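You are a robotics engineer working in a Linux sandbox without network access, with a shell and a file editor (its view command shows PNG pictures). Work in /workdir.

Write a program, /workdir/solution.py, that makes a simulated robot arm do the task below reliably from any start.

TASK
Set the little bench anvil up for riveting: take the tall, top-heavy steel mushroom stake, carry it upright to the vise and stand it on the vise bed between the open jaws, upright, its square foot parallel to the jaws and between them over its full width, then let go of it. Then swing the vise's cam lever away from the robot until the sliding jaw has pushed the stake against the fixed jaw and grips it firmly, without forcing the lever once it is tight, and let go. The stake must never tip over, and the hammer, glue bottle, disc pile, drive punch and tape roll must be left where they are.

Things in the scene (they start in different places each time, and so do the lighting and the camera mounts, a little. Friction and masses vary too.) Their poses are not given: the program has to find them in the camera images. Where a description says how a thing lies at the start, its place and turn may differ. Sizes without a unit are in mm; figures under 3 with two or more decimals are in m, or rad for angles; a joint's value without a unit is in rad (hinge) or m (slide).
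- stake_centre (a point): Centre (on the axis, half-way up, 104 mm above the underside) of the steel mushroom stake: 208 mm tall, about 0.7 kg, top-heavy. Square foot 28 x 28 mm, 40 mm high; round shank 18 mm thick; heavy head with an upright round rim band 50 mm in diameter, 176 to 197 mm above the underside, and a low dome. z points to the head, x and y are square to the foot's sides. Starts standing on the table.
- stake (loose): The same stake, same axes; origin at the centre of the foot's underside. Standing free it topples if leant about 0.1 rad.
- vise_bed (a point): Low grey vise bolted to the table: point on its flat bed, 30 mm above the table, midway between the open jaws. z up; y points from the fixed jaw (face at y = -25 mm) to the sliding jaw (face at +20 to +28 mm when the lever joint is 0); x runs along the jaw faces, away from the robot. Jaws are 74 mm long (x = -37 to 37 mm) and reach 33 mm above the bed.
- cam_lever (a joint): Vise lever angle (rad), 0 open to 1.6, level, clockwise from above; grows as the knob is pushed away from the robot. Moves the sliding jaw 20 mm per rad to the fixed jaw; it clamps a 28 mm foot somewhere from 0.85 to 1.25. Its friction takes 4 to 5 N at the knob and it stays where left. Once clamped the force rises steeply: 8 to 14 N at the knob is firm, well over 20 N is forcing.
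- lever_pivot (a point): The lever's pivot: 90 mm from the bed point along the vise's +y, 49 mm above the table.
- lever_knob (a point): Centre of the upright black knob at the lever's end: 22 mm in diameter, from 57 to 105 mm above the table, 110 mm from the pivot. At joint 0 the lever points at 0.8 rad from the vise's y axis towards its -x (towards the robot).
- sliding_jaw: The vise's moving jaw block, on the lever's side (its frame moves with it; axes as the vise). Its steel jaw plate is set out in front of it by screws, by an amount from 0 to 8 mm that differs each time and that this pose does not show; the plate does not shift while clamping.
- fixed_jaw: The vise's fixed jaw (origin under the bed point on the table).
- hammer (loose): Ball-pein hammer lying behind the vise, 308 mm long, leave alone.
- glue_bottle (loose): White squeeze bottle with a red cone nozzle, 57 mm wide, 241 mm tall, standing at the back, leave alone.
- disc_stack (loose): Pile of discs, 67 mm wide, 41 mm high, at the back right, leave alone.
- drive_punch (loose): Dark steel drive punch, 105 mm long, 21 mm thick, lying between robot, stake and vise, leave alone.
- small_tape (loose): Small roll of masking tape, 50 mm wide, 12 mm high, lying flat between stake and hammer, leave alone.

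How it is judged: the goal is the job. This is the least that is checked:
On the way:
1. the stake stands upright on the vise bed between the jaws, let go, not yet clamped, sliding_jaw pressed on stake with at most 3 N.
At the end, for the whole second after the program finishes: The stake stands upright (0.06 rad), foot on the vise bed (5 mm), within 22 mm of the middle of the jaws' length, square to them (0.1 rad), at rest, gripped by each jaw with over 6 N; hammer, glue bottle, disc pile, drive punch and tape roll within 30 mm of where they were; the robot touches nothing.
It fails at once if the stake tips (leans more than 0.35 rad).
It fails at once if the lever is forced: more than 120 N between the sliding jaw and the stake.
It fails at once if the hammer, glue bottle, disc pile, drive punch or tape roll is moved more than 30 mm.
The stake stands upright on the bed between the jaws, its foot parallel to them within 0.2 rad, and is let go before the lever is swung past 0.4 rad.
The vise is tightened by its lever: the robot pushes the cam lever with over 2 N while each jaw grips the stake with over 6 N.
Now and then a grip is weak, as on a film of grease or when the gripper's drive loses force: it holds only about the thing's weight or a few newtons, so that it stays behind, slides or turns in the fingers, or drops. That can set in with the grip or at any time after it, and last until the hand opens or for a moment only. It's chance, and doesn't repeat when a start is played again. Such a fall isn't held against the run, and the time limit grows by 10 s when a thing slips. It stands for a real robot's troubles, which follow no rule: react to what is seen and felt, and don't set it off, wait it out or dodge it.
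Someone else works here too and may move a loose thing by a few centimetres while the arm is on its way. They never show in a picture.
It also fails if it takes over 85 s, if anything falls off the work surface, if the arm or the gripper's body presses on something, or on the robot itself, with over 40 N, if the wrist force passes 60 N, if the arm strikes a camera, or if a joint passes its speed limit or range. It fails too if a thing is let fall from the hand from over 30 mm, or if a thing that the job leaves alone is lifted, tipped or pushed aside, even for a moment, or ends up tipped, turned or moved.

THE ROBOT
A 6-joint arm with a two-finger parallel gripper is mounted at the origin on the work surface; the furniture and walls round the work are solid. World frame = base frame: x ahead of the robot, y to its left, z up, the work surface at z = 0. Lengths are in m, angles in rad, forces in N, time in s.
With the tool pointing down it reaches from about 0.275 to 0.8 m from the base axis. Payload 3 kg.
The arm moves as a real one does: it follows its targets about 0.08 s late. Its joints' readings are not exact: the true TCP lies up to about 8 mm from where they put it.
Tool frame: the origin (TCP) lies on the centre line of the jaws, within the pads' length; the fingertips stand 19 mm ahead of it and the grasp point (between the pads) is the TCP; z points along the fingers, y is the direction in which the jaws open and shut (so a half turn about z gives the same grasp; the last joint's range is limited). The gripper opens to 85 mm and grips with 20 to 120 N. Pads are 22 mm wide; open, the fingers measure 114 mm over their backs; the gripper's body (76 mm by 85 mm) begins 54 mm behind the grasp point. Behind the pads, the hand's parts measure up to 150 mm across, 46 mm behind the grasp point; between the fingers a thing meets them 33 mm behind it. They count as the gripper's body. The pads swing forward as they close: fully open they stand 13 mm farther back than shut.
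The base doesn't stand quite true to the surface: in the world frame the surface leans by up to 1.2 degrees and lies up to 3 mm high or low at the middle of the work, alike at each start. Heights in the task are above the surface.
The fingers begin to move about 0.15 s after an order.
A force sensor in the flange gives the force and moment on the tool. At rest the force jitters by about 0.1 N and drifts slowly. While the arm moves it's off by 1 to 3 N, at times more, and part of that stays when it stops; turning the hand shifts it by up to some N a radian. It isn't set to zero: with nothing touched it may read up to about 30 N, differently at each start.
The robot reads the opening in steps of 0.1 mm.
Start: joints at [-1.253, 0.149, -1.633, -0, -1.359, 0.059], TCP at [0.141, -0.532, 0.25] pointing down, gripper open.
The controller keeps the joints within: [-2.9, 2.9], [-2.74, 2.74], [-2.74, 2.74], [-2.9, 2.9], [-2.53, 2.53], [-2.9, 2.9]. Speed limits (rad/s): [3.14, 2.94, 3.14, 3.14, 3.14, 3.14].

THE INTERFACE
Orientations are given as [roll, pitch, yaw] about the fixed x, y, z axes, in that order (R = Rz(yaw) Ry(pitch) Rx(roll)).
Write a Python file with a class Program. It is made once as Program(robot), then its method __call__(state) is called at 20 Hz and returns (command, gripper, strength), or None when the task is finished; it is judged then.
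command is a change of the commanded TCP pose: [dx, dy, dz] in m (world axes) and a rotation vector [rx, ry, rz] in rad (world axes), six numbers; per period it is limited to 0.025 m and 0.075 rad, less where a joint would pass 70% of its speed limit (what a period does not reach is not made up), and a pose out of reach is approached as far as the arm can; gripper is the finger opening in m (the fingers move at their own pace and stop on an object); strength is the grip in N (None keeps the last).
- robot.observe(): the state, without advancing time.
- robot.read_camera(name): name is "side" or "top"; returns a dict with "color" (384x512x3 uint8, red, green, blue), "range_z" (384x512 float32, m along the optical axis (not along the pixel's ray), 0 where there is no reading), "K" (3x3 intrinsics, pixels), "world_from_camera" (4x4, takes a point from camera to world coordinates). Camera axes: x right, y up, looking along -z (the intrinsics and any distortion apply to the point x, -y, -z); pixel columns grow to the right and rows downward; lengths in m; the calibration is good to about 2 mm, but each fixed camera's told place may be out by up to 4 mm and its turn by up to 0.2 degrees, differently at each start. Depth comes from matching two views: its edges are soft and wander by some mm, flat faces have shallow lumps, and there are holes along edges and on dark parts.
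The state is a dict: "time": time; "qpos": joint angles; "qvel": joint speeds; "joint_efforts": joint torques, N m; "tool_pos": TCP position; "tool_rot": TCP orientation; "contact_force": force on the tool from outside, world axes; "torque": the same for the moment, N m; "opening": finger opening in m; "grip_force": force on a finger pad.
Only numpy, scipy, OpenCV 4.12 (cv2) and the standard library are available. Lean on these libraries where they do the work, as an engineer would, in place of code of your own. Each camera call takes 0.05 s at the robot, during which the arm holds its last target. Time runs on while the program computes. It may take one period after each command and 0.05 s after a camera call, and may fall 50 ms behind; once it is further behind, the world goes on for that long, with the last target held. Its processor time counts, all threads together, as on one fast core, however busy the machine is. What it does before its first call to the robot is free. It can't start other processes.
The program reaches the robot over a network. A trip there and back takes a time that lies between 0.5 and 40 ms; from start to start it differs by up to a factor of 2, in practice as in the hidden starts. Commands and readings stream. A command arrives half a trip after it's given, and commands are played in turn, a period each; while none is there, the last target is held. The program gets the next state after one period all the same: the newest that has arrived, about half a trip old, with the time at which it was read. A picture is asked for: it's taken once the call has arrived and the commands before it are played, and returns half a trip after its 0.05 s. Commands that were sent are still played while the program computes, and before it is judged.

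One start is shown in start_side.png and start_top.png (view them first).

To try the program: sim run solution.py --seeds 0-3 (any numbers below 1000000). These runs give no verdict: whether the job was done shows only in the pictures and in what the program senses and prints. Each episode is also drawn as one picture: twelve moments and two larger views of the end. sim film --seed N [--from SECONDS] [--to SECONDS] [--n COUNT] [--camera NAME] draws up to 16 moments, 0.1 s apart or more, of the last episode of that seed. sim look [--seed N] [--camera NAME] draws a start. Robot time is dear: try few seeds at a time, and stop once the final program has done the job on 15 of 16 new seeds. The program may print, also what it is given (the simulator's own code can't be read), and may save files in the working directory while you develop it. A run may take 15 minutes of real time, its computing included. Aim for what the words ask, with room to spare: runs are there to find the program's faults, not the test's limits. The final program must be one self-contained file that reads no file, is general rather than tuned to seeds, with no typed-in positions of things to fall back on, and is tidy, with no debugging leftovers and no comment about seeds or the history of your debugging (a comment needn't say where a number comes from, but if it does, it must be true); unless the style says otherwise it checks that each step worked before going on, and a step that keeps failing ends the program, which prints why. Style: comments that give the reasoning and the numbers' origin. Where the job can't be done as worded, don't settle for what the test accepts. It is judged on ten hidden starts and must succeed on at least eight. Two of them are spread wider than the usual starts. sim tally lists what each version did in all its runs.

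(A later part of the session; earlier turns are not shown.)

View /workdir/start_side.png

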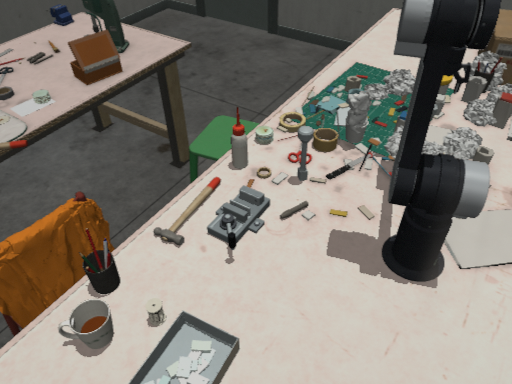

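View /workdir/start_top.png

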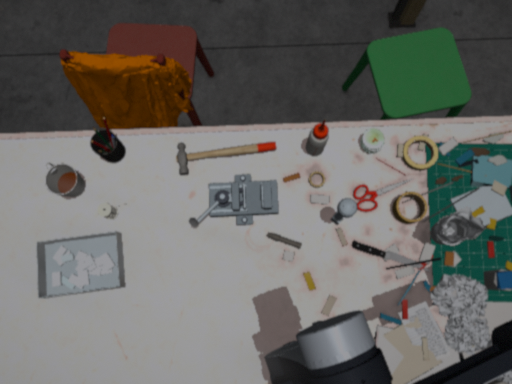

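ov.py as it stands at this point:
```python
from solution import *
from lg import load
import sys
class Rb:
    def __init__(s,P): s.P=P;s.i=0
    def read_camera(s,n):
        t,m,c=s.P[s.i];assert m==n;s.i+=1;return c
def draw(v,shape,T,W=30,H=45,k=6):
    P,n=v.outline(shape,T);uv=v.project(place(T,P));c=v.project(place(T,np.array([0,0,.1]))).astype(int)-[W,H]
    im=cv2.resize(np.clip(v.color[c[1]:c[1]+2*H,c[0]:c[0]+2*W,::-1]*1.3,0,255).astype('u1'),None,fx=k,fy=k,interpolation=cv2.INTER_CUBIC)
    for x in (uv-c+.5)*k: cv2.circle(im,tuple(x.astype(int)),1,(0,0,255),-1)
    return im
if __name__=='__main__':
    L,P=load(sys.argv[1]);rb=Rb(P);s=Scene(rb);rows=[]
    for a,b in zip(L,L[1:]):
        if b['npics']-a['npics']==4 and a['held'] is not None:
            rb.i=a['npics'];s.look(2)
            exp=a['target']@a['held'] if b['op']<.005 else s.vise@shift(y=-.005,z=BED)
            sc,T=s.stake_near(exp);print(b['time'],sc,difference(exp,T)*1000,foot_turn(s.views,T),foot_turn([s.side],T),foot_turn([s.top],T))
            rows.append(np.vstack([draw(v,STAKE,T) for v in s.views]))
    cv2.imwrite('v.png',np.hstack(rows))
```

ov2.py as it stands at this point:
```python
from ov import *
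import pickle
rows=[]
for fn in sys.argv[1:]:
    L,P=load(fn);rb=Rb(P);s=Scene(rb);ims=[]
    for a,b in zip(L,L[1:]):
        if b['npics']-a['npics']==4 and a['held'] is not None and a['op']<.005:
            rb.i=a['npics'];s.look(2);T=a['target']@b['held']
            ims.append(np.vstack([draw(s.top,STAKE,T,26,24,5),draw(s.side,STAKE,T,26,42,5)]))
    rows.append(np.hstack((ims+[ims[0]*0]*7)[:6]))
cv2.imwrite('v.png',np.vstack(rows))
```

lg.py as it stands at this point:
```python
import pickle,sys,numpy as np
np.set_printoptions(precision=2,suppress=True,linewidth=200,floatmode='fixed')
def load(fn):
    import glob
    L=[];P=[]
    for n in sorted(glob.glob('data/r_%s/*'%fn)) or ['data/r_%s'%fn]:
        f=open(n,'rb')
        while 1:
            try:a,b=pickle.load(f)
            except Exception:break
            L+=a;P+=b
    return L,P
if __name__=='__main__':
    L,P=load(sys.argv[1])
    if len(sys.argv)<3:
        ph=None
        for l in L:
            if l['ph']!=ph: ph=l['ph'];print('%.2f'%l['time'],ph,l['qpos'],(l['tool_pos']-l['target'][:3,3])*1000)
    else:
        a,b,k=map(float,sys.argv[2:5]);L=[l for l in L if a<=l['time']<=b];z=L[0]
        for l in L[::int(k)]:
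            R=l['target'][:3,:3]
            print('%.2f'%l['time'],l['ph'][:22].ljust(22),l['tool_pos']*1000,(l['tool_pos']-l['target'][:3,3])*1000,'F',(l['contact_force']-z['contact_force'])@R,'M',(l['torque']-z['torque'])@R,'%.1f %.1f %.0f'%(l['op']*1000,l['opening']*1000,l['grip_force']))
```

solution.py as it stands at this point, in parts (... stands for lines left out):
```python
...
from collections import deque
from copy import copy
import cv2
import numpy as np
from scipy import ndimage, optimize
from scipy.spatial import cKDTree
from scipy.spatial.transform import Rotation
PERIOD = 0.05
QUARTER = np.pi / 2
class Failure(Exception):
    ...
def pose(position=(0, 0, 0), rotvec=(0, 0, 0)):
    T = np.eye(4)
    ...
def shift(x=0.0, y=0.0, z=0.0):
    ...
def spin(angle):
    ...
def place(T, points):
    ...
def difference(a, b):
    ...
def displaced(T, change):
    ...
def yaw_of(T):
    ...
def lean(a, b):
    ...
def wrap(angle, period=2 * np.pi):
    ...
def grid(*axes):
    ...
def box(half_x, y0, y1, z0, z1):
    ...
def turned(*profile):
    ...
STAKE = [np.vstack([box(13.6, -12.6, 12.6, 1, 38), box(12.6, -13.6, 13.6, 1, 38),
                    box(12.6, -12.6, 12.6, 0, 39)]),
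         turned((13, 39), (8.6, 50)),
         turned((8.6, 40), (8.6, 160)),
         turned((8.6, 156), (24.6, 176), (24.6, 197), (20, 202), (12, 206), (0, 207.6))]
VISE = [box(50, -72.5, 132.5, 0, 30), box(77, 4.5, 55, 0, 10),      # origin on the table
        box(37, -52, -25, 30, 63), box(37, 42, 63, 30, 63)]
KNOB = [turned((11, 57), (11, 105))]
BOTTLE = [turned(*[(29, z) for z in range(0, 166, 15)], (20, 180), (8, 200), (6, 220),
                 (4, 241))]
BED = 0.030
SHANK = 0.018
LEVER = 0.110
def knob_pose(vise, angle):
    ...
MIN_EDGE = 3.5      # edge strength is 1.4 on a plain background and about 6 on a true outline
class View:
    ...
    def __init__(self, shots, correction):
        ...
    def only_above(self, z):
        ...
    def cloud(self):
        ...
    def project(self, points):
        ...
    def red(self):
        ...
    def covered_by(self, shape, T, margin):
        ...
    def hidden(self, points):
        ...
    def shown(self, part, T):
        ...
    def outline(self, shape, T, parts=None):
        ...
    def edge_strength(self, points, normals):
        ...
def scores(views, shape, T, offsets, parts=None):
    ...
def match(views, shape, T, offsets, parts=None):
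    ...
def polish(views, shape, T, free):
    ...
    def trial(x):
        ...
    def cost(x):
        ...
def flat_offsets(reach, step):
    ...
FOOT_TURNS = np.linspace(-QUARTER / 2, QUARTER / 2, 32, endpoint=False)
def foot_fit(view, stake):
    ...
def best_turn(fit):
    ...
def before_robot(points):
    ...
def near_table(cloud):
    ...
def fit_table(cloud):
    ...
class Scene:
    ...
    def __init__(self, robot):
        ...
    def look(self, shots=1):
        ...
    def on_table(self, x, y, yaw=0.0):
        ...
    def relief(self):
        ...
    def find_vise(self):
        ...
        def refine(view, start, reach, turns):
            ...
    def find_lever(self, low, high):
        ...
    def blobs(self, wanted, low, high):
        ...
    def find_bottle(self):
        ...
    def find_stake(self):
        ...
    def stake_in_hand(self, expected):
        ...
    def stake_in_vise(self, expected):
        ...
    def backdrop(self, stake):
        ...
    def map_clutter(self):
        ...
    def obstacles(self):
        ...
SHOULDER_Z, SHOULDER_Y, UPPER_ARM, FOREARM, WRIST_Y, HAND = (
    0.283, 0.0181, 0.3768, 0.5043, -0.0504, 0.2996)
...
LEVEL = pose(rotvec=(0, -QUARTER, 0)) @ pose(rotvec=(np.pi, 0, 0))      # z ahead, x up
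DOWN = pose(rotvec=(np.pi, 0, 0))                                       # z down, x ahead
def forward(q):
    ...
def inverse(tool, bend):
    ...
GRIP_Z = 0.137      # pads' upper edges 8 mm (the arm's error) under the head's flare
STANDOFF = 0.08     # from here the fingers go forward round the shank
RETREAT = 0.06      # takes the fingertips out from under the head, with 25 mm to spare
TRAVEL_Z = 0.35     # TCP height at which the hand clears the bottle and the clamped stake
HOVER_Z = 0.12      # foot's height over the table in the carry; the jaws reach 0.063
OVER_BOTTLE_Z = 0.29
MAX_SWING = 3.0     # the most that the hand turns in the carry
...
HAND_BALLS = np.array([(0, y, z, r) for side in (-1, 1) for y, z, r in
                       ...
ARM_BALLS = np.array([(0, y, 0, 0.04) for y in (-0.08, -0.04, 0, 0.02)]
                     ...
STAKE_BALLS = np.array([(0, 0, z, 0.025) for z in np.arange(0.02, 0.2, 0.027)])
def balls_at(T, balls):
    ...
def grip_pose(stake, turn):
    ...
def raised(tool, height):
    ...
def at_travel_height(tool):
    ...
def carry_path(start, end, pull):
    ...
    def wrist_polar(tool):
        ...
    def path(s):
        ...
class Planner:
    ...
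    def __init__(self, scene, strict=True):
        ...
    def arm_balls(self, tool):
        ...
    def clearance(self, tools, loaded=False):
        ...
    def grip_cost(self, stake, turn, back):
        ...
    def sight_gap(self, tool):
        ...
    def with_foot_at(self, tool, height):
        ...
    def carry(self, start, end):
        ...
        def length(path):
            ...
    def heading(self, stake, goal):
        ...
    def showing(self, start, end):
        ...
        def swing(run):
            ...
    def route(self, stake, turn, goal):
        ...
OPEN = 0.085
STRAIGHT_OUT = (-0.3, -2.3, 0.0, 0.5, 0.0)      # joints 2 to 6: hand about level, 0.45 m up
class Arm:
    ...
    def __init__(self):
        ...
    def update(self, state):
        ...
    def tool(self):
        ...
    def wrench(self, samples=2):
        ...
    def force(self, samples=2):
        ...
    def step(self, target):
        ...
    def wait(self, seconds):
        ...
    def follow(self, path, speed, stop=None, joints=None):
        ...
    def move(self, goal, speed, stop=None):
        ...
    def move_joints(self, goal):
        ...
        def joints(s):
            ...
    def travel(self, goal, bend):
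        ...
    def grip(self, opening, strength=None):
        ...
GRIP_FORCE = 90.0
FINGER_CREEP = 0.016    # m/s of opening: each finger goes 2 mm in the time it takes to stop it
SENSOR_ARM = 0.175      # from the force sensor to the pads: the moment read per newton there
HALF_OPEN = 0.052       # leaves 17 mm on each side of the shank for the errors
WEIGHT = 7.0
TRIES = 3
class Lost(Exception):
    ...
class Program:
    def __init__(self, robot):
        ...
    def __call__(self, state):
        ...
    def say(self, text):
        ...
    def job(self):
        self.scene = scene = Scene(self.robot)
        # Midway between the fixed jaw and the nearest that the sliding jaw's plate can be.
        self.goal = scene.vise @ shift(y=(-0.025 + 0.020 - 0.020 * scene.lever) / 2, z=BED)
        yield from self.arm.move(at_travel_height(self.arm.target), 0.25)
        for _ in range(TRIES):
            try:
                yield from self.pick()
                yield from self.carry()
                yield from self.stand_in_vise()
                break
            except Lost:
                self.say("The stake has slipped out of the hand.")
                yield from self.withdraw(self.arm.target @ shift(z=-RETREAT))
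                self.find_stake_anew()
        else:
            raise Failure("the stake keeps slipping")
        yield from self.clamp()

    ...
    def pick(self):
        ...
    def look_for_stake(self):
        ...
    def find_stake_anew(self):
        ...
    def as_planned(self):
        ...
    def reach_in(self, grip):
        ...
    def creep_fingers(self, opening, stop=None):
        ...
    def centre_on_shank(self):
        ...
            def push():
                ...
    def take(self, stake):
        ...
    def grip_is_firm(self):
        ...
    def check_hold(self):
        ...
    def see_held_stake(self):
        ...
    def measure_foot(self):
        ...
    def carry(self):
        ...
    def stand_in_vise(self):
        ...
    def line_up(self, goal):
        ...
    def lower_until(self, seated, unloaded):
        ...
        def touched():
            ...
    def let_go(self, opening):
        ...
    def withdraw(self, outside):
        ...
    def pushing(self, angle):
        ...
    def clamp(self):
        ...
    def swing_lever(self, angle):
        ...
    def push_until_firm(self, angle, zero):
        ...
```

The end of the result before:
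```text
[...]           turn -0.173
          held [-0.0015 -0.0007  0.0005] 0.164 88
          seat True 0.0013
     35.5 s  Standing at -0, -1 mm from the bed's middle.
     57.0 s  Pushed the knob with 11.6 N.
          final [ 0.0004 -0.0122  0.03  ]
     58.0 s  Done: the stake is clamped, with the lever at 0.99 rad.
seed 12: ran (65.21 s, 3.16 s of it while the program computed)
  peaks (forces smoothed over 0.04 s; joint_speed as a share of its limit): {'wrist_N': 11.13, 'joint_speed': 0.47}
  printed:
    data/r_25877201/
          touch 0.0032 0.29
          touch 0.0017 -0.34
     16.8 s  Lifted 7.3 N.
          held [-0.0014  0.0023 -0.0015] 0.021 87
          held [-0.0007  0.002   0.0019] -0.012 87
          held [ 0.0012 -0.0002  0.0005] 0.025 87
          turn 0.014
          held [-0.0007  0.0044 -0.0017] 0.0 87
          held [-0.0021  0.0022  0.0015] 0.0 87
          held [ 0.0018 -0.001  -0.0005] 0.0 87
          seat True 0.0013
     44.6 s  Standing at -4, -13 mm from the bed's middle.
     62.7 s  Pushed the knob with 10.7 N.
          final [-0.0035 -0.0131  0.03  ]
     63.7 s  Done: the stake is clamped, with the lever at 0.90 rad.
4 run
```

```bash
cd /workdir; cat > ov2.py <<'E'
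from ov import *
rows=[]
for fn in sys.argv[1:]:
    L,P=load(fn);rb=Rb(P);s=Scene(rb);ims=[];final=[l['held'] for l in L if l['held'] is not None][-1]
    for a,b in zip(L,L[1:]):
        if b['npics']-a['npics']==4 and a['held'] is not None and 'clamp' not in a['ph']:
            rb.i=a['npics'];s.look(2);T=a['target']@b['held'];T[:3,:3]=(a['target']@final)[:3,:3]
            if a['op']>.005: T=s.stake_in_vise(s.vise@shift(y=-.004,z=BED))
            ims.append(np.vstack([draw(s.top,STAKE,T,22,20,6),draw(s.side,STAKE,T,22,40,6)]))
    rows.append(np.hstack((ims+[ims[0]*0]*7)[:7]))
cv2.imwrite('v.png',np.vstack(rows))
E
python3 ov2.py 25874405 25874890 25877201 >/dev/null; python3 lg.py 25877201 39 44 3 | cut -c1-160
```

View /workdir/v.png

```text
39.00 stand_in_vise/lower_un [407.82 263.14 190.40] [-0.60  0.82  3.87] F [0.00 0.00 0.00] M [0.00 0.00 0.00] 0.0 15.6 87
39.15 stand_in_vise/lower_un [407.79 263.17 186.33] [-0.67  0.92  3.54] F [-0.14 -0.38 -0.62] M [-0.01  0.00 -0.01] 0.0 15.6 87
39.30 stand_in_vise/lower_un [408.09 262.75 182.68] [-0.39  0.55  3.11] F [-0.08 -0.87 -0.41] M [ 0.03 -0.02  0.02] 0.0 15.6 87
39.45 stand_in_vise/lower_un [408.49 262.23 179.59] [-0.02  0.08  2.58] F [ 0.04 -0.92 -0.85] M [ 0.09 -0.03  0.07] 0.0 15.6 87
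39.60 stand_in_vise/lower_un [408.60 262.02 177.16] [ 0.08 -0.10  1.98] F [-0.28 -1.22 -1.15] M [ 0.10 -0.03  0.08] 0.0 15.6 87
39.75 stand_in_vise/lower_un [408.61 261.94 175.48] [ 0.08 -0.16  1.30] F [-0.15 -1.12 -1.33] M [ 0.12 -0.03  0.09] 0.0 15.6 87
39.90 stand_in_vise/lower_un [408.60 261.89 174.63] [ 0.07 -0.20  0.94] F [-0.35 -1.33 -1.38] M [ 0.13 -0.03  0.08] 0.0 15.6 87
40.05 stand_in_vise/lower_un [408.59 261.89 174.19] [ 0.05 -0.19  1.40] F [-0.53 -0.91 -1.36] M [ 0.13 -0.01  0.08] 0.0 15.6 87
40.20 stand_in_vise/lower_un [408.60 261.87 173.21] [ 0.05 -0.20  1.32] F [ 0.30 -0.84 -1.37] M [ 0.14 -0.03  0.10] 0.0 15.6 87
40.35 stand_in_vise/lower_un [408.60 261.85 172.28] [ 0.04 -0.20  1.29] F [-0.45 -0.86 -1.33] M [ 0.15 -0.02  0.09] 0.0 15.6 87
40.50 stand_in_vise/lower_un [408.61 261.83 171.38] [ 0.05 -0.20  1.29] F [-0.77 -0.69 -1.20] M [ 0.15 -0.01  0.09] 0.0 15.6 87
40.65 stand_in_vise/lower_un [408.62 261.81 170.48] [ 0.04 -0.21  1.29] F [ 0.31 -0.70 -1.27] M [ 0.16 -0.05  0.11] 0.0 15.6 87
40.80 stand_in_vise/lower_un [408.62 261.79 169.59] [ 0.04 -0.21  1.30] F [-0.21 -1.35 -1.42] M [ 0.15 -0.03  0.10] 0.0 15.6 87
40.95 stand_in_vise/lower_un [408.63 261.78 168.68] [ 0.04 -0.21  1.29] F [-0.20 -1.31 -1.81] M [ 0.16 -0.02  0.10] 0.0 15.6 87
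41.10 stand_in_vise/lower_un [408.64 261.76 167.79] [ 0.04 -0.21  1.30] F [-0.29 -1.12 -1.52] M [ 0.16 -0.03  0.10] 0.0 15.6 87
41.25 stand_in_vise/lower_un [408.65 261.74 166.88] [ 0.04 -0.21  1.29] F [ 0.07 -1.12 -1.41] M [ 0.15 -0.05  0.11] 0.0 15.6 87
41.40 stand_in_vise/lower_un [408.65 261.73 165.98] [ 0.04 -0.21  1.29] F [ 0.17 -1.77 -1.23] M [ 0.13 -0.04  0.10] 0.0 15.6 87
41.55 stand_in_vise/lower_un [408.68 261.77 165.40] [ 0.07 -0.16  1.31] F [ 8.07 -0.14 -1.81] M [-0.04  1.43  0.03] 0.0 15.6 87
41.70 stand_in_vise/lower_un [408.77 261.95 165.34] [0.16 0.02 1.25] F [12.92  0.63 -1.72] M [-0.18  2.19 -0.02] 0.0 15.6 87
41.85 stand_in_vise/let_go/c [408.78 261.95 165.34] [0.16 0.03 1.25] F [12.70  0.75 -1.62] M [-0.18  2.19 -0.03] 17.1 15.6 87
42.00 stand_in_vise/let_go/c [408.78 261.95 165.34] [0.16 0.03 1.25] F [12.50  0.77 -1.76] M [-0.14  2.19  0.01] 19.4 16.6 48
42.15 stand_in_vise/let_go/c [408.77 261.93 165.24] [0.16 0.00 1.15] F [ 6.32  1.49 -1.50] M [-0.21  1.20 -0.02] 21.7 18.7 1
42.30 stand_in_vise/let_go/c [408.78 261.93 165.23] [0.16 0.00 1.14] F [ 6.28  0.88 -1.43] M [-0.09  1.14 -0.00] 24.0 20.9 0
42.45 stand_in_vise/let_go/c [408.75 261.89 165.08] [ 0.14 -0.04  0.99] F [ 7.14  1.73 -1.48] M [-0.29  1.25 -0.00] 26.3 23.2 1
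42.60 stand_in_vise/let_go/c [408.73 261.81 164.73] [ 0.11 -0.11  0.64] F [ 6.76  0.67 -1.08] M [-0.03  1.26  0.01] 28.6 25.5 0
42.75 stand_in_vise/let_go/c [408.71 261.80 164.73] [ 0.09 -0.12  0.64] F [6.68 2.27 0.69] M [-0.30  1.15  0.03] 30.9 27.8 1
42.90 stand_in_vise/let_go/g [408.57 261.72 164.60] [-0.05 -0.20  0.51] F [ 6.74  0.26 -0.63] M [ 0.02  1.27 -0.01] 85.0 30.1 0
43.05 stand_in_vise/let_go/g [408.58 261.71 164.60] [-0.04 -0.21  0.51] F [ 6.76 -0.00 -0.70] M [ 0.03  1.30 -0.03] 85.0 37.5 0
43.20 stand_in_vise/let_go/g [408.74 261.87 164.32] [ 0.12 -0.06  0.22] F [ 6.49  0.10 -1.11] M [ 0.02  1.29 -0.02] 85.0 59.7 0
43.35 stand_in_vise/let_go/g [408.76 261.88 164.29] [ 0.14 -0.04  0.19] F [ 6.46  0.28 -0.62] M [ 0.02  1.30 -0.02] 85.0 80.3 0
43.50 stand_in_vise/move/fol [408.76 261.89 164.29] [ 0.42 -0.33  0.21] F [ 6.41  0.06 -0.59] M [ 0.02  1.30 -0.02] 85.0 85.0 0
43.65 stand_in_vise/move/fol [408.64 261.81 164.16] [ 4.35 -4.74  0.19] F [ 7.26 -0.50 -0.72] M [ 0.04  1.34 -0.02] 85.0 85.0 0
43.80 stand_in_vise/move/fol [405.61 263.90 162.22] [  9.26 -11.13  -1.54] F [ 6.60 -0.32  0.38] M [-0.03  1.25 -0.02] 85.0 85.0 0
43.95 stand_in_vise/move/fol [396.34 274.40 163.42] [  9.91 -11.23  -0.06] F [ 5.86 -0.45  0.56] M [-0.02  1.32 -0.04] 85.0 85.0 0
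```

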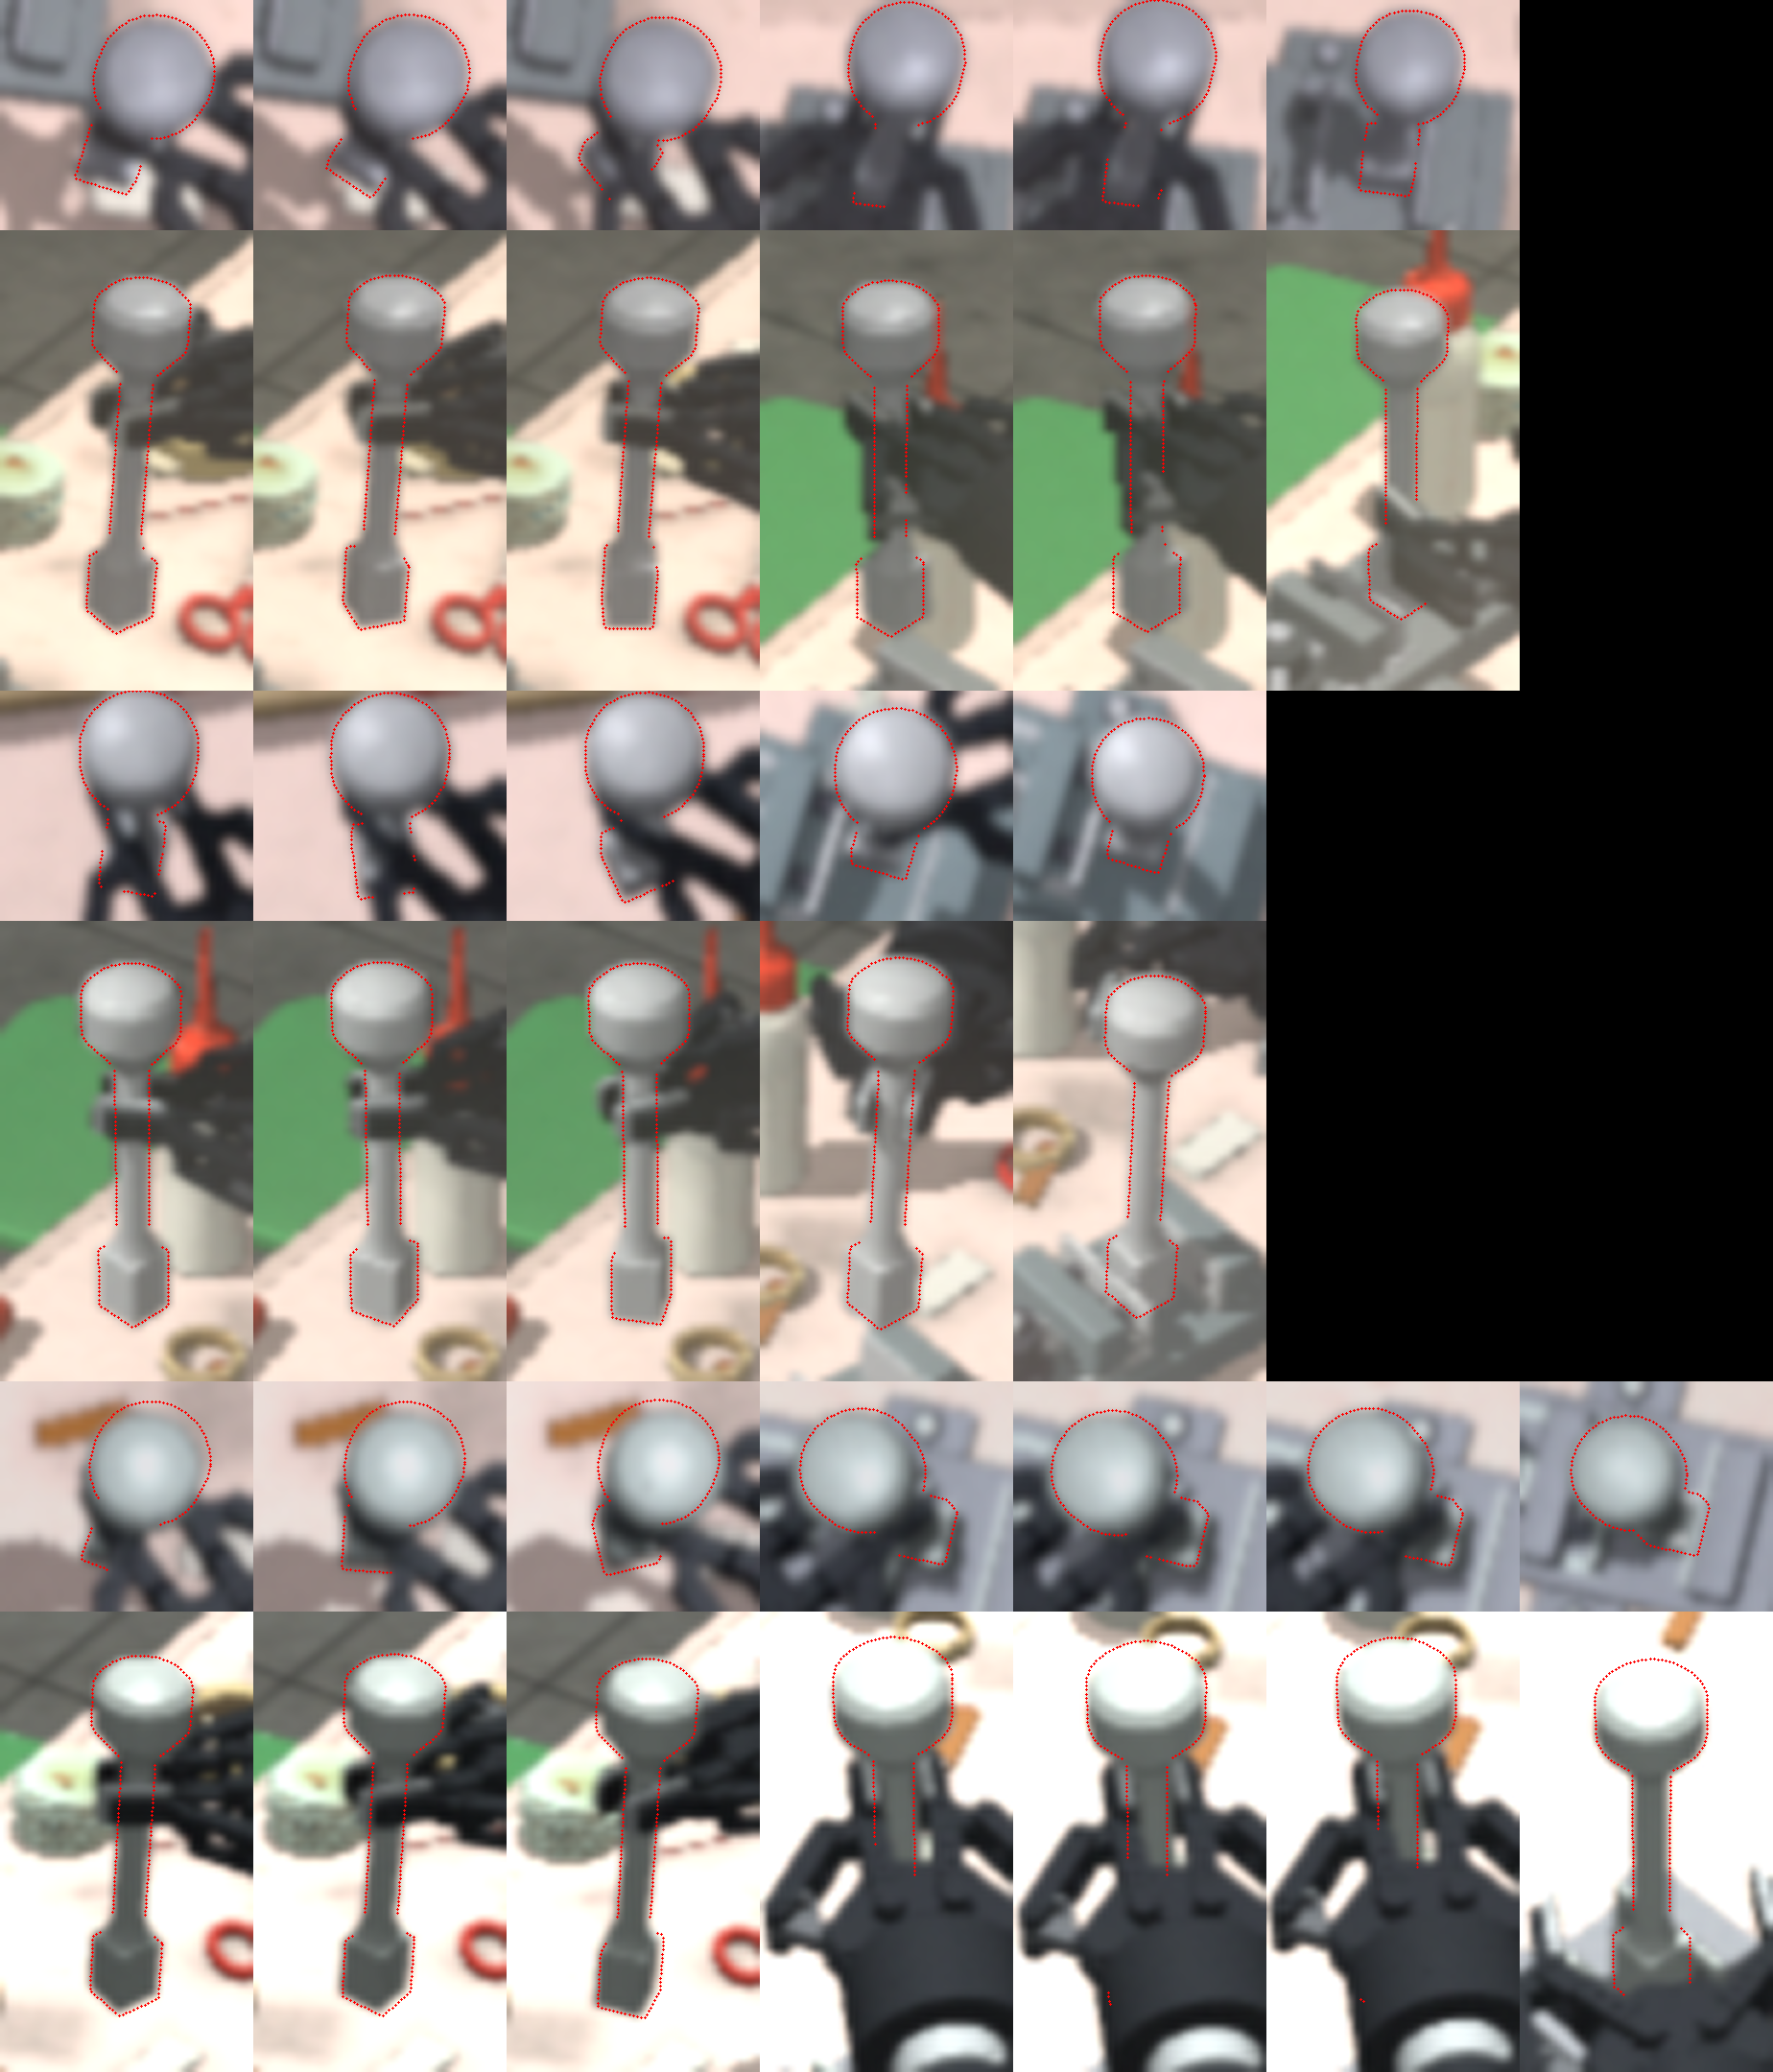

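```bash
cd /workdir; python3 - <<'E'
s=open('solution.py').read()
a='''        # Midway between the fixed jaw and the nearest that the sliding jaw's plate can be.
        self.goal = scene.vise @ shift(y=(-0.025 + 0.020 - 0.020 * scene.lever) / 2, z=BED)
'''
assert a in s
s=s.replace(a,'''        # Midway between the fixed jaw and the sliding jaw's plate at its middle setting.
        self.goal = scene.vise @ shift(y=(-0.025 + 0.024 - 0.020 * scene.lever) / 2, z=BED)
''')
open('solution.py','w').write(s)
E
cat > inj1.py <<'E'

_c=_P.carry
def _c2(self):
    self.goal=pose(-.012*self.scene.vise[:3,1])@self.goal
    yield from _c(self)
_P.carry=_c2
E
cat > inj2.py <<'E'

_m=_P.measure_foot
def _m2(self):
    yield from _m(self)
    self.arm.opening=.0195
_P.measure_foot=_m2
E
cat solution.py tail.py inj1.py > dev1.py;cat solution.py tail.py inj2.py > dev2.py; (sim run dev1.py --seeds 13; sim run dev2.py --seeds 14) | grep -v "invise"
```

```text
seed 13: ran (60.91 s, 3.81 s of it while the program computed)
  peaks (forces smoothed over 0.04 s; joint_speed as a share of its limit): {'wrist_N': 11.24, 'joint_speed': 0.46}; upsets: ['stake was moved 32 mm at 7.5 s']
  printed:
    data/r_26046579/
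      8.2 s  The stake is not where it was.
     19.7 s  Lifted 5.3 N.
          near 6.81 6.85 [-0.     0.007]
          held [0.001  0.0011 0.    ] 0.012 88
          near 7.02 7.09 [0.    0.012]
          held [-0.0006  0.0021  0.0001] 0.032 88
          near 7.1 7.17 [0.007 0.007]
          held [ 0.0022 -0.0013  0.0032] 0.03 88
          turn 0.021
          near 7.45 7.52 [0.007 0.006]
          held [ 0.0006 -0.0019 -0.0021] 0.033 88
          seat True 0.0
     40.0 s  Standing at -2, -12 mm from the bed's middle.
     58.4 s  Pushed the knob with 11.2 N.
          final [-0.0022 -0.0125  0.03  ]
     59.4 s  Done: the stake is clamped, with the lever at 0.84 rad.
seed 13 drawn, picture: /workdir/pics/film_30_13.png
1 run
seed 14: ran (73.3 s, 3.22 s of it while the program computed)
  peaks (forces smoothed over 0.04 s; joint_speed as a share of its limit): {'wrist_N': 11.62, 'joint_speed': 0.47}
  printed:
    data/r_26130898/
     18.4 s  Lifted 6.4 N.
          near 7.02 7.29 [-0.022  0.011]
          held [ 0.0045  0.005  -0.0089] 0.04 90
     29.5 s  The stake has slid in the fingers.
          near 6.78 7.32 [-0.038  0.008]
          held [-0.0026  0.002   0.002 ] 0.024 90
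          near 6.5 7.3 [-0.039  0.014]
          held [-0.001   0.0028  0.0005] -0.004 90
          turn 0.016
          held [-0.0059  0.0018 -0.003 ] 0.0 3
          held [-0.001   0.0003  0.0003] 0.0 3
          seat True -0.0022
     50.4 s  Standing at -5, 1 mm from the bed's middle.
     70.8 s  Pushed the knob with 11.8 N.
          final [-0.0051 -0.013   0.03  ]
     71.8 s  Done: the stake is clamped, with the lever at 1.02 rad.
seed 14 drawn, picture: /workdir/pics/film_31_14.png
1 run
```

```bash
cd /workdir; python3 ov2.py 26130898 >/dev/null; python3 lg.py 26130898 16.5 50 6 | cut -c1-160
```

View /workdir/v.png

```text
16.54 pick/take/creep_finger [624.98 -67.97 146.84] [ 0.01 -0.72  0.74] F [0.00 0.00 0.00] M [0.00 0.00 0.00] 17.7 20.5 0
16.84 pick/take/grip         [625.07 -67.99 146.70] [ 0.10 -0.74  0.60] F [-1.36  0.87 -0.12] M [-0.16 -0.18 -0.03] 0.0 17.0 27
17.14 pick/take/move         [625.09 -67.98 146.71] [ 0.12 -0.74  0.45] F [-1.29 -0.13 -0.28] M [-0.04 -0.22  0.02] 0.0 15.0 87
17.44 pick/take/move         [625.08 -67.99 147.65] [ 0.16 -0.88 -5.27] F [-6.46 -0.20 -0.69] M [-0.01 -1.15 -0.00] 0.0 15.0 87
17.74 pick/take/move         [625.84 -68.17 159.18] [ 0.98 -1.28 -5.09] F [-6.88  0.17 -0.71] M [ 0.00 -1.06 -0.02] 0.0 15.0 87
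18.04 pick/take/move         [625.15 -68.20 169.73] [ 0.34 -1.45 -1.21] F [-7.30 -0.87  0.55] M [ 0.03 -1.14 -0.01] 0.0 14.9 90
18.34 pick/take/wait         [625.00 -66.96 171.76] [ 0.19 -0.21  0.66] F [-6.91 -0.17  0.27] M [-0.00 -1.07 -0.00] 0.0 14.9 90
19.35 carry/_m2/measure_foot [624.51 -67.03 173.82] [ -0.21  -0.56 -11.18] F [-7.63  0.12  0.33] M [-0.01 -1.20  0.01] 0.0 14.9 90
19.65 carry/_m2/measure_foot [624.60 -66.11 208.44] [  0.15  -0.44 -17.55] F [-6.73 -0.00  0.26] M [-0.01 -1.09  0.00] 0.0 14.9 90
19.95 carry/_m2/measure_foot [624.37 -65.29 251.09] [ 0.14 -0.30 -9.77] F [-5.82 -0.41 -0.21] M [ 0.01 -1.01  0.00] 0.0 14.9 90
20.25 carry/_m2/measure_foot [624.27 -65.08 267.34] [-0.39  0.16  1.29] F [-6.67 -0.26 -0.28] M [ 0.02 -1.10 -0.00] 0.0 14.9 90
20.55 carry/_m2/measure_foot [625.03 -65.68 267.02] [-3.37  2.31  0.91] F [-6.57 -0.32 -0.34] M [-0.03 -1.06  0.01] 0.0 14.9 90
20.85 carry/_m2/measure_foot [632.49 -67.47 266.79] [-3.31  5.78  0.58] F [-6.19 -0.15 -1.06] M [ 0.00 -1.07 -0.00] 0.0 14.9 90
21.15 carry/_m2/measure_foot [641.96 -76.69 266.86] [-4.78  3.82  0.49] F [-6.55  0.21 -0.42] M [-0.02 -1.09 -0.03] 0.0 14.9 90
21.45 carry/_m2/measure_foot [654.82 -85.70 267.01] [-6.12  3.34  0.45] F [-6.55 -0.45 -0.45] M [-0.02 -1.08 -0.05] 0.0 14.9 90
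21.75 carry/_m2/measure_foot [670.80 -94.60 267.20] [-7.21  3.38  0.44] F [-5.95 -0.76 -1.06] M [-0.02 -1.09 -0.08] 0.0 14.9 90
22.05 carry/_m2/measure_foot [ 689.36 -103.30  267.39] [-8.08  3.01  0.44] F [-6.70  0.28 -0.09] M [-0.03 -1.10 -0.14] 0.0 14.9 90
22.35 carry/_m2/measure_foot [ 709.81 -110.75  267.55] [-8.67  2.20  0.42] F [-5.26  0.03 -0.10] M [-0.03 -1.12 -0.18] 0.0 14.9 90
22.65 carry/_m2/measure_foot [ 731.36 -115.91  267.59] [-8.89  0.99  0.34] F [-6.36 -0.80 -0.15] M [-0.05 -1.15 -0.23] 0.0 14.9 90
22.95 carry/_m2/measure_foot [ 753.01 -117.82  267.58] [-8.66 -0.56  0.27] F [-6.51 -0.45 -0.54] M [-0.07 -1.18 -0.30] 0.0 14.9 90
23.25 carry/_m2/measure_foot [ 773.63 -115.74  267.46] [-7.91 -2.38  0.19] F [-6.10  0.22  0.01] M [-0.10 -1.24 -0.35] 0.0 14.9 90
23.55 carry/_m2/measure_foot [ 792.00 -109.12  267.24] [-6.65 -4.30  0.10] F [-6.22 -0.81  1.04] M [-0.11 -1.29 -0.41] 0.0 14.9 90
23.85 carry/_m2/measure_foot [806.88 -97.81 266.90] [-4.91 -6.22 -0.01] F [-5.66 -0.31  0.55] M [-0.12 -1.35 -0.46] 0.0 14.9 90
24.15 carry/_m2/measure_foot [817.16 -81.94 266.46] [-2.77 -7.94 -0.12] F [-7.18 -0.07 -0.07] M [-0.13 -1.44 -0.51] 0.0 14.9 90
24.45 carry/_m2/measure_foot [821.94 -62.05 265.94] [-0.33 -9.38 -0.23] F [-6.28 -0.02  0.89] M [-0.16 -1.52 -0.56] 0.0 14.9 90
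24.75 carry/_m2/measure_foot [820.60 -38.98 265.32] [  2.24 -10.44  -0.35] F [-6.36 -0.81  1.01] M [-0.16 -1.61 -0.56] 0.0 14.9 90
25.05 carry/_m2/measure_foot [812.94 -13.69 264.63] [  4.81 -11.00  -0.48] F [-5.80 -0.33  2.20] M [-0.18 -1.67 -0.58] 0.0 14.9 90
25.35 carry/_m2/measure_foot [799.08  12.68 261.14] [  7.16 -11.05  -3.40] F [-7.22  0.47  1.63] M [-0.17 -1.79 -0.59] 0.0 14.9 90
25.65 carry/_m2/measure_foot [779.77  38.56 260.77] [  9.31 -11.04  -3.18] F [-6.02 -0.43  0.88] M [-0.18 -1.87 -0.56] 0.0 14.9 90
25.95 carry/_m2/measure_foot [755.81  63.42 260.31] [ 11.05 -10.53  -3.07] F [-6.54 -0.21  1.81] M [-0.19 -1.94 -0.54] 0.0 14.9 90
26.25 carry/_m2/measure_foot [728.39  86.41 259.90] [12.28 -9.64 -2.94] F [-5.93  0.33  2.53] M [-0.19 -2.02 -0.52] 0.0 14.9 90
26.55 carry/_m2/measure_foot [698.80 106.89 259.55] [12.92 -8.49 -2.81] F [-6.21 -0.32  1.16] M [-0.18 -2.08 -0.50] 0.0 14.9 90
26.85 carry/_m2/measure_foot [668.46 124.48 259.23] [12.94 -7.22 -2.72] F [-6.55 -0.30  0.73] M [-0.16 -2.13 -0.46] 0.0 14.9 90
27.15 carry/_m2/measure_foot [638.73 139.07 258.94] [12.38 -5.93 -2.65] F [-6.06  0.58  1.94] M [-0.16 -2.18 -0.42] 0.0 14.9 90
27.45 carry/_m2/measure_foot [610.92 150.71 258.72] [11.32 -4.72 -2.58] F [-5.70  0.96  1.89] M [-0.15 -2.23 -0.39] 0.0 14.9 90
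27.75 carry/_m2/measure_foot [585.66 160.00 260.71] [ 9.33 -3.31 -0.36] F [-5.20 -0.36  1.43] M [-0.15 -2.25 -0.38] 0.0 14.9 90
28.05 carry/_m2/measure_foot [564.66 166.61 261.28] [ 7.28 -2.34  0.38] F [-5.93  1.33  1.56] M [-0.14 -2.27 -0.35] 0.0 14.9 90
28.35 carry/_m2/measure_foot [548.54 171.12 261.37] [ 5.14 -1.57  0.58] F [-5.61  0.07  1.85] M [-0.14 -2.27 -0.35] 0.0 14.9 90
28.65 carry/_m2/measure_foot [537.71 173.89 261.32] [ 2.87 -0.92  0.60] F [-5.82  0.88  1.21] M [-0.12 -2.28 -0.35] 0.0 14.9 90
28.95 carry/_m2/measure_foot [532.49 175.14 261.28] [ 0.54 -0.36  0.58] F [-6.48  0.68  1.54] M [-0.13 -2.28 -0.36] 0.0 14.9 90
29.25 carry/_m2/measure_foot [532.00 175.26 261.28] [ 0.05 -0.24  0.53] F [-6.27  0.52  1.66] M [-0.14 -2.29 -0.36] 0.0 14.9 90
30.27 carry/_m2/measure_foot [532.00 175.26 261.29] [ 0.05 -0.24  0.54] F [-6.10  0.91  1.87] M [-0.14 -2.28 -0.39] 0.0 14.9 90
30.57 carry/_m2/measure_foot [531.79 171.86 261.10] [-0.16 -3.64  0.34] F [-5.99  0.68  1.82] M [-0.17 -2.22 -0.60] 0.0 14.9 90
30.88 carry/_m2/measure_foot [531.30 172.26 262.16] [-0.65 -3.24  1.40] F [-5.70 -0.51  1.25] M [-0.15 -2.17 -0.54] 0.0 14.9 90
31.18 carry/_m2/measure_foot [531.45 173.77 262.26] [-0.50 -1.73  1.50] F [-5.67  0.20  1.32] M [-0.17 -2.17 -0.50] 0.0 14.9 90
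32.19 carry/_m2/measure_foot [535.36 174.29 259.77] [ 3.42 -1.21 -0.98] F [-6.04  0.49  0.74] M [-0.18 -2.12 -0.64] 0.0 14.9 90
32.49 carry/_m2/measure_foot [534.73 174.59 259.96] [ 2.78 -0.91 -0.79] F [-5.80 -0.74  1.02] M [-0.18 -2.03 -0.69] 0.0 14.9 90
32.79 carry/_m2/measure_foot [534.08 176.21 260.50] [ 2.14  0.71 -0.26] F [-6.97 -0.09  1.18] M [-0.16 -2.02 -0.62] 0.0 14.9 90
33.84 carry/move/follow      [531.80 175.89 261.17] [-0.14  0.39  0.45] F [-7.15 -0.12  1.75] M [-0.18 -2.00 -0.63] 19.5 14.9 90
34.14 carry/follow/step      [531.56 175.80 260.64] [-1.21  1.16 -0.07] F [-5.22 -0.27  1.70] M [-0.17 -1.88 -0.62] 19.5 19.6 2
34.44 carry/follow/step      [533.52 168.97 260.54] [-3.43 -1.15 -0.24] F [-6.18 -0.04  1.37] M [-0.23 -2.03 -0.63] 19.5 19.6 3
34.74 carry/follow/step      [540.92 163.98 262.63] [-3.15  2.30  1.75] F [-5.77  0.08  1.80] M [-0.17 -1.97 -0.66] 19.5 19.6 3
35.04 carry/follow/step      [549.13 154.15 261.90] [-3.98  4.81  0.85] F [-6.28 -1.91  1.49] M [-0.19 -1.90 -0.71] 19.5 19.6 3
35.34 carry/follow/step      [558.68 139.63 262.13] [-4.15  6.30  0.87] F [-6.56 -0.88  1.40] M [-0.18 -1.86 -0.72] 19.5 19.6 3
35.64 carry/follow/step      [568.19 122.06 260.58] [-3.87  7.78 -0.91] F [-5.49 -0.89  1.91] M [-0.19 -1.79 -0.74] 19.5 19.6 3
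35.94 carry/follow/step      [576.65 102.17 260.17] [-3.16  8.78 -1.57] F [-6.60 -0.68  0.74] M [-0.20 -1.70 -0.76] 19.5 19.6 3
36.24 carry/follow/step      [583.32  81.23 260.59] [-2.14  8.74 -1.40] F [-6.42 -0.68  0.55] M [-0.17 -1.63 -0.76] 19.5 19.6 3
36.54 carry/follow/step      [587.72  61.55 261.04] [-0.90  7.58 -1.15] F [-6.06 -1.15  1.11] M [-0.19 -1.53 -0.76] 19.5 19.6 3
36.84 carry/follow/step      [589.52  45.62 261.40] [ 0.42  5.28 -0.93] F [-5.95 -1.35  0.31] M [-0.16 -1.46 -0.72] 19.5 19.6 3
37.14 carry/follow/step      [588.58  35.87 261.66] [ 1.84  2.10 -0.72] F [-6.21 -0.99  1.18] M [-0.16 -1.36 -0.67] 19.5 19.6 3
37.44 carry/follow/step      [584.71  34.03 261.80] [ 3.29 -1.54 -0.54] F [-6.11 -1.31  0.71] M [-0.15 -1.29 -0.61] 19.5 19.6 3
37.74 carry/follow/step      [577.86  40.74 261.78] [ 4.70 -5.04 -0.42] F [-5.80 -0.98  1.25] M [-0.13 -1.23 -0.55] 19.5 19.6 3
38.04 carry/follow/step      [568.20  55.26 261.63] [ 5.91 -7.88 -0.35] F [-6.20 -0.28  0.85] M [-0.10 -1.17 -0.49] 19.5 19.6 3
38.34 carry/follow/step      [556.27  75.73 261.40] [ 6.73 -9.59 -0.31] F [-6.23 -0.02  0.61] M [-0.09 -1.14 -0.41] 19.5 19.6 3
38.64 carry/follow/step      [543.02  99.33 261.10] [  6.99 -10.04  -0.30] F [-6.00 -0.35  0.04] M [-0.08 -1.11 -0.35] 19.5 19.6 3
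38.94 carry/follow/step      [529.63 123.00 260.93] [ 6.48 -9.23 -0.19] F [-6.28 -1.04  0.68] M [-0.06 -1.11 -0.28] 19.5 19.6 3
39.24 carry/follow/step      [516.81 143.90 261.21] [ 4.43 -7.25  0.34] F [-6.45 -0.88  0.16] M [-0.06 -1.10 -0.22] 19.5 19.6 3
39.54 carry/follow/step      [507.65 159.44 261.18] [ 2.65 -4.53  0.47] F [-5.90 -0.99  0.61] M [-0.05 -1.09 -0.18] 19.5 19.6 3
39.84 carry/follow/step      [502.66 167.92 261.12] [ 0.76 -1.40  0.48] F [-6.21 -0.74  0.40] M [-0.05 -1.10 -0.16] 19.5 19.6 3
40.14 carry/line_up/move     [499.84 171.03 261.71] [ 3.66 -3.54 -4.62] F [-6.68 -0.81  1.01] M [-0.01 -1.09 -0.14] 19.5 19.6 3
40.44 carry/line_up/see_held [495.86 175.39 266.18] [ 0.08  0.45 -0.56] F [-6.29 -0.95 -0.36] M [-0.03 -1.07 -0.14] 19.5 19.6 3
40.94 carry/line_up/move     [495.90 175.43 267.53] [-5.49  2.23 -2.07] F [-6.89 -0.63  0.02] M [-0.08 -1.11 -0.15] 19.5 19.6 3
41.24 carry/line_up/see_held [499.77 173.80 270.62] [-1.91  0.69  0.87] F [-6.65 -0.16 -0.07] M [-0.07 -1.08 -0.16] 19.5 19.6 3
41.75 stand_in_vise/move/fol [502.40 172.68 270.88] [-0.29 -0.17  1.84] F [-6.94  0.00  0.24] M [-0.03 -1.08 -0.17] 19.5 19.6 3
42.05 stand_in_vise/move/fol [503.79 172.47 266.04] [ 0.99 -0.05 14.07] F [-5.02 -0.42  0.11] M [-0.06 -1.04 -0.13] 19.5 19.6 3
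42.35 stand_in_vise/move/fol [503.34 171.98 240.31] [ 0.43 -0.20  5.39] F [-6.77 -0.53  0.03] M [-0.03 -1.15 -0.15] 19.5 19.6 3
42.65 stand_in_vise/wait/ste [503.13 171.92 234.70] [ 0.22 -0.25  0.22] F [-6.27 -0.55  0.12] M [-0.03 -1.10 -0.14] 19.5 19.6 3
42.95 stand_in_vise/lower_un [502.97 171.92 234.53] [ 0.05 -0.22  1.77] F [-5.96 -0.53  0.24] M [-0.04 -1.09 -0.14] 19.5 19.6 3
43.25 stand_in_vise/lower_un [502.94 171.93 231.05] [-0.02 -0.11  3.16] F [-5.60 -0.42  1.00] M [-0.05 -1.08 -0.14] 19.5 19.6 3
43.55 stand_in_vise/lower_un [502.96 172.14 224.41] [-0.04  0.24  3.82] F [-5.34 -0.43 -0.09] M [-0.04 -1.09 -0.15] 19.5 19.6 3
43.85 stand_in_vise/lower_un [503.18 171.35 216.12] [ 0.12 -0.38  4.14] F [-5.82 -0.54  0.05] M [-0.04 -1.08 -0.15] 19.5 19.6 3
44.15 stand_in_vise/lower_un [503.17 171.38 207.33] [ 0.05 -0.18  3.95] F [-5.80 -0.65 -0.04] M [-0.04 -1.10 -0.14] 19.5 19.6 3
44.45 stand_in_vise/lower_un [503.20 171.25 199.34] [ 0.04 -0.16  3.27] F [-6.30 -1.06  0.06] M [-0.04 -1.09 -0.14] 19.5 19.6 3
44.75 stand_in_vise/lower_un [503.24 171.12 193.36] [ 0.05 -0.20  2.16] F [-5.79 -0.43 -0.22] M [-0.03 -1.10 -0.14] 19.5 19.6 3
45.05 stand_in_vise/lower_un [503.26 171.08 190.32] [ 0.06 -0.21  0.83] F [-5.58 -0.63 -0.40] M [-0.03 -1.11 -0.14] 19.5 19.6 3
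45.35 stand_in_vise/lower_un [503.28 171.06 189.06] [ 0.07 -0.19  1.37] F [-5.14 -0.43 -0.56] M [-0.01 -1.09 -0.14] 19.5 19.6 3
45.65 stand_in_vise/lower_un [503.28 171.02 187.18] [ 0.05 -0.20  1.29] F [-5.59 -0.24  0.05] M [-0.04 -1.09 -0.15] 19.5 19.6 3
45.95 stand_in_vise/lower_un [503.29 170.96 185.39] [ 0.05 -0.22  1.30] F [-5.45 -0.48 -0.26] M [-0.04 -1.09 -0.14] 19.5 19.6 3
46.25 stand_in_vise/lower_un [503.31 170.93 183.59] [ 0.06 -0.21  1.30] F [-5.43 -0.79  0.07] M [-0.04 -1.09 -0.13] 19.5 19.6 3
46.55 stand_in_vise/lower_un [503.31 170.90 181.79] [ 0.05 -0.21  1.30] F [-6.01 -0.54 -0.35] M [-0.03 -1.09 -0.15] 19.5 19.6 3
46.85 stand_in_vise/lower_un [503.32 170.85 179.99] [ 0.05 -0.23  1.30] F [-6.08 -0.57  0.08] M [-0.04 -1.09 -0.14] 19.5 19.6 3
47.15 stand_in_vise/lower_un [503.34 170.83 178.19] [ 0.05 -0.21  1.29] F [-5.88 -0.06  0.31] M [-0.03 -1.10 -0.15] 19.5 19.6 3
47.45 stand_in_vise/lower_un [503.44 170.93 177.33] [ 0.15 -0.10  1.04] F [-0.38 -0.32  0.25] M [-0.12 -0.06 -0.14] 19.5 19.6 0
47.75 stand_in_vise/let_go/c [503.43 170.92 177.32] [ 0.14 -0.11  1.03] F [-0.03  0.34  0.10] M [-0.24 -0.08 -0.13] 23.4 20.3 0
48.05 stand_in_vise/let_go/c [503.18 170.92 177.10] [-0.12 -0.11  0.81] F [-1.06  0.60  0.15] M [-0.24 -0.19 -0.13] 27.9 24.8 1
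48.35 stand_in_vise/let_go/c [503.38 170.96 176.91] [ 0.09 -0.07  0.62] F [-0.28 -0.70  0.53] M [-0.05 -0.02 -0.15] 32.5 29.4 0
48.65 stand_in_vise/let_go/g [503.39 170.97 176.93] [ 0.10 -0.06  0.64] F [-0.37 -0.39  0.44] M [-0.04 -0.01 -0.15] 85.0 34.1 0
48.95 stand_in_vise/let_go/g [503.30 170.87 176.33] [ 0.01 -0.16  0.04] F [-0.05 -0.40 -0.11] M [-0.03 -0.01 -0.15] 85.0 63.5 0
49.25 stand_in_vise/move/fol [503.29 170.86 176.28] [ 0.08 -0.57 -0.01] F [-0.02 -0.45 -0.28] M [-0.04  0.00 -0.15] 85.0 85.0 0
49.55 stand_in_vise/move/fol [504.10 174.55 174.87] [  4.42 -14.06  -1.05] F [-0.45 -0.85  1.33] M [-0.03 -0.01 -0.14] 85.0 85.0 0
49.85 stand_in_vise/move/fol [497.02 204.26 175.75] [  3.05 -12.22   0.41] F [-0.26 -0.49  0.61] M [-0.05  0.01 -0.15] 85.0 85.0 0
```

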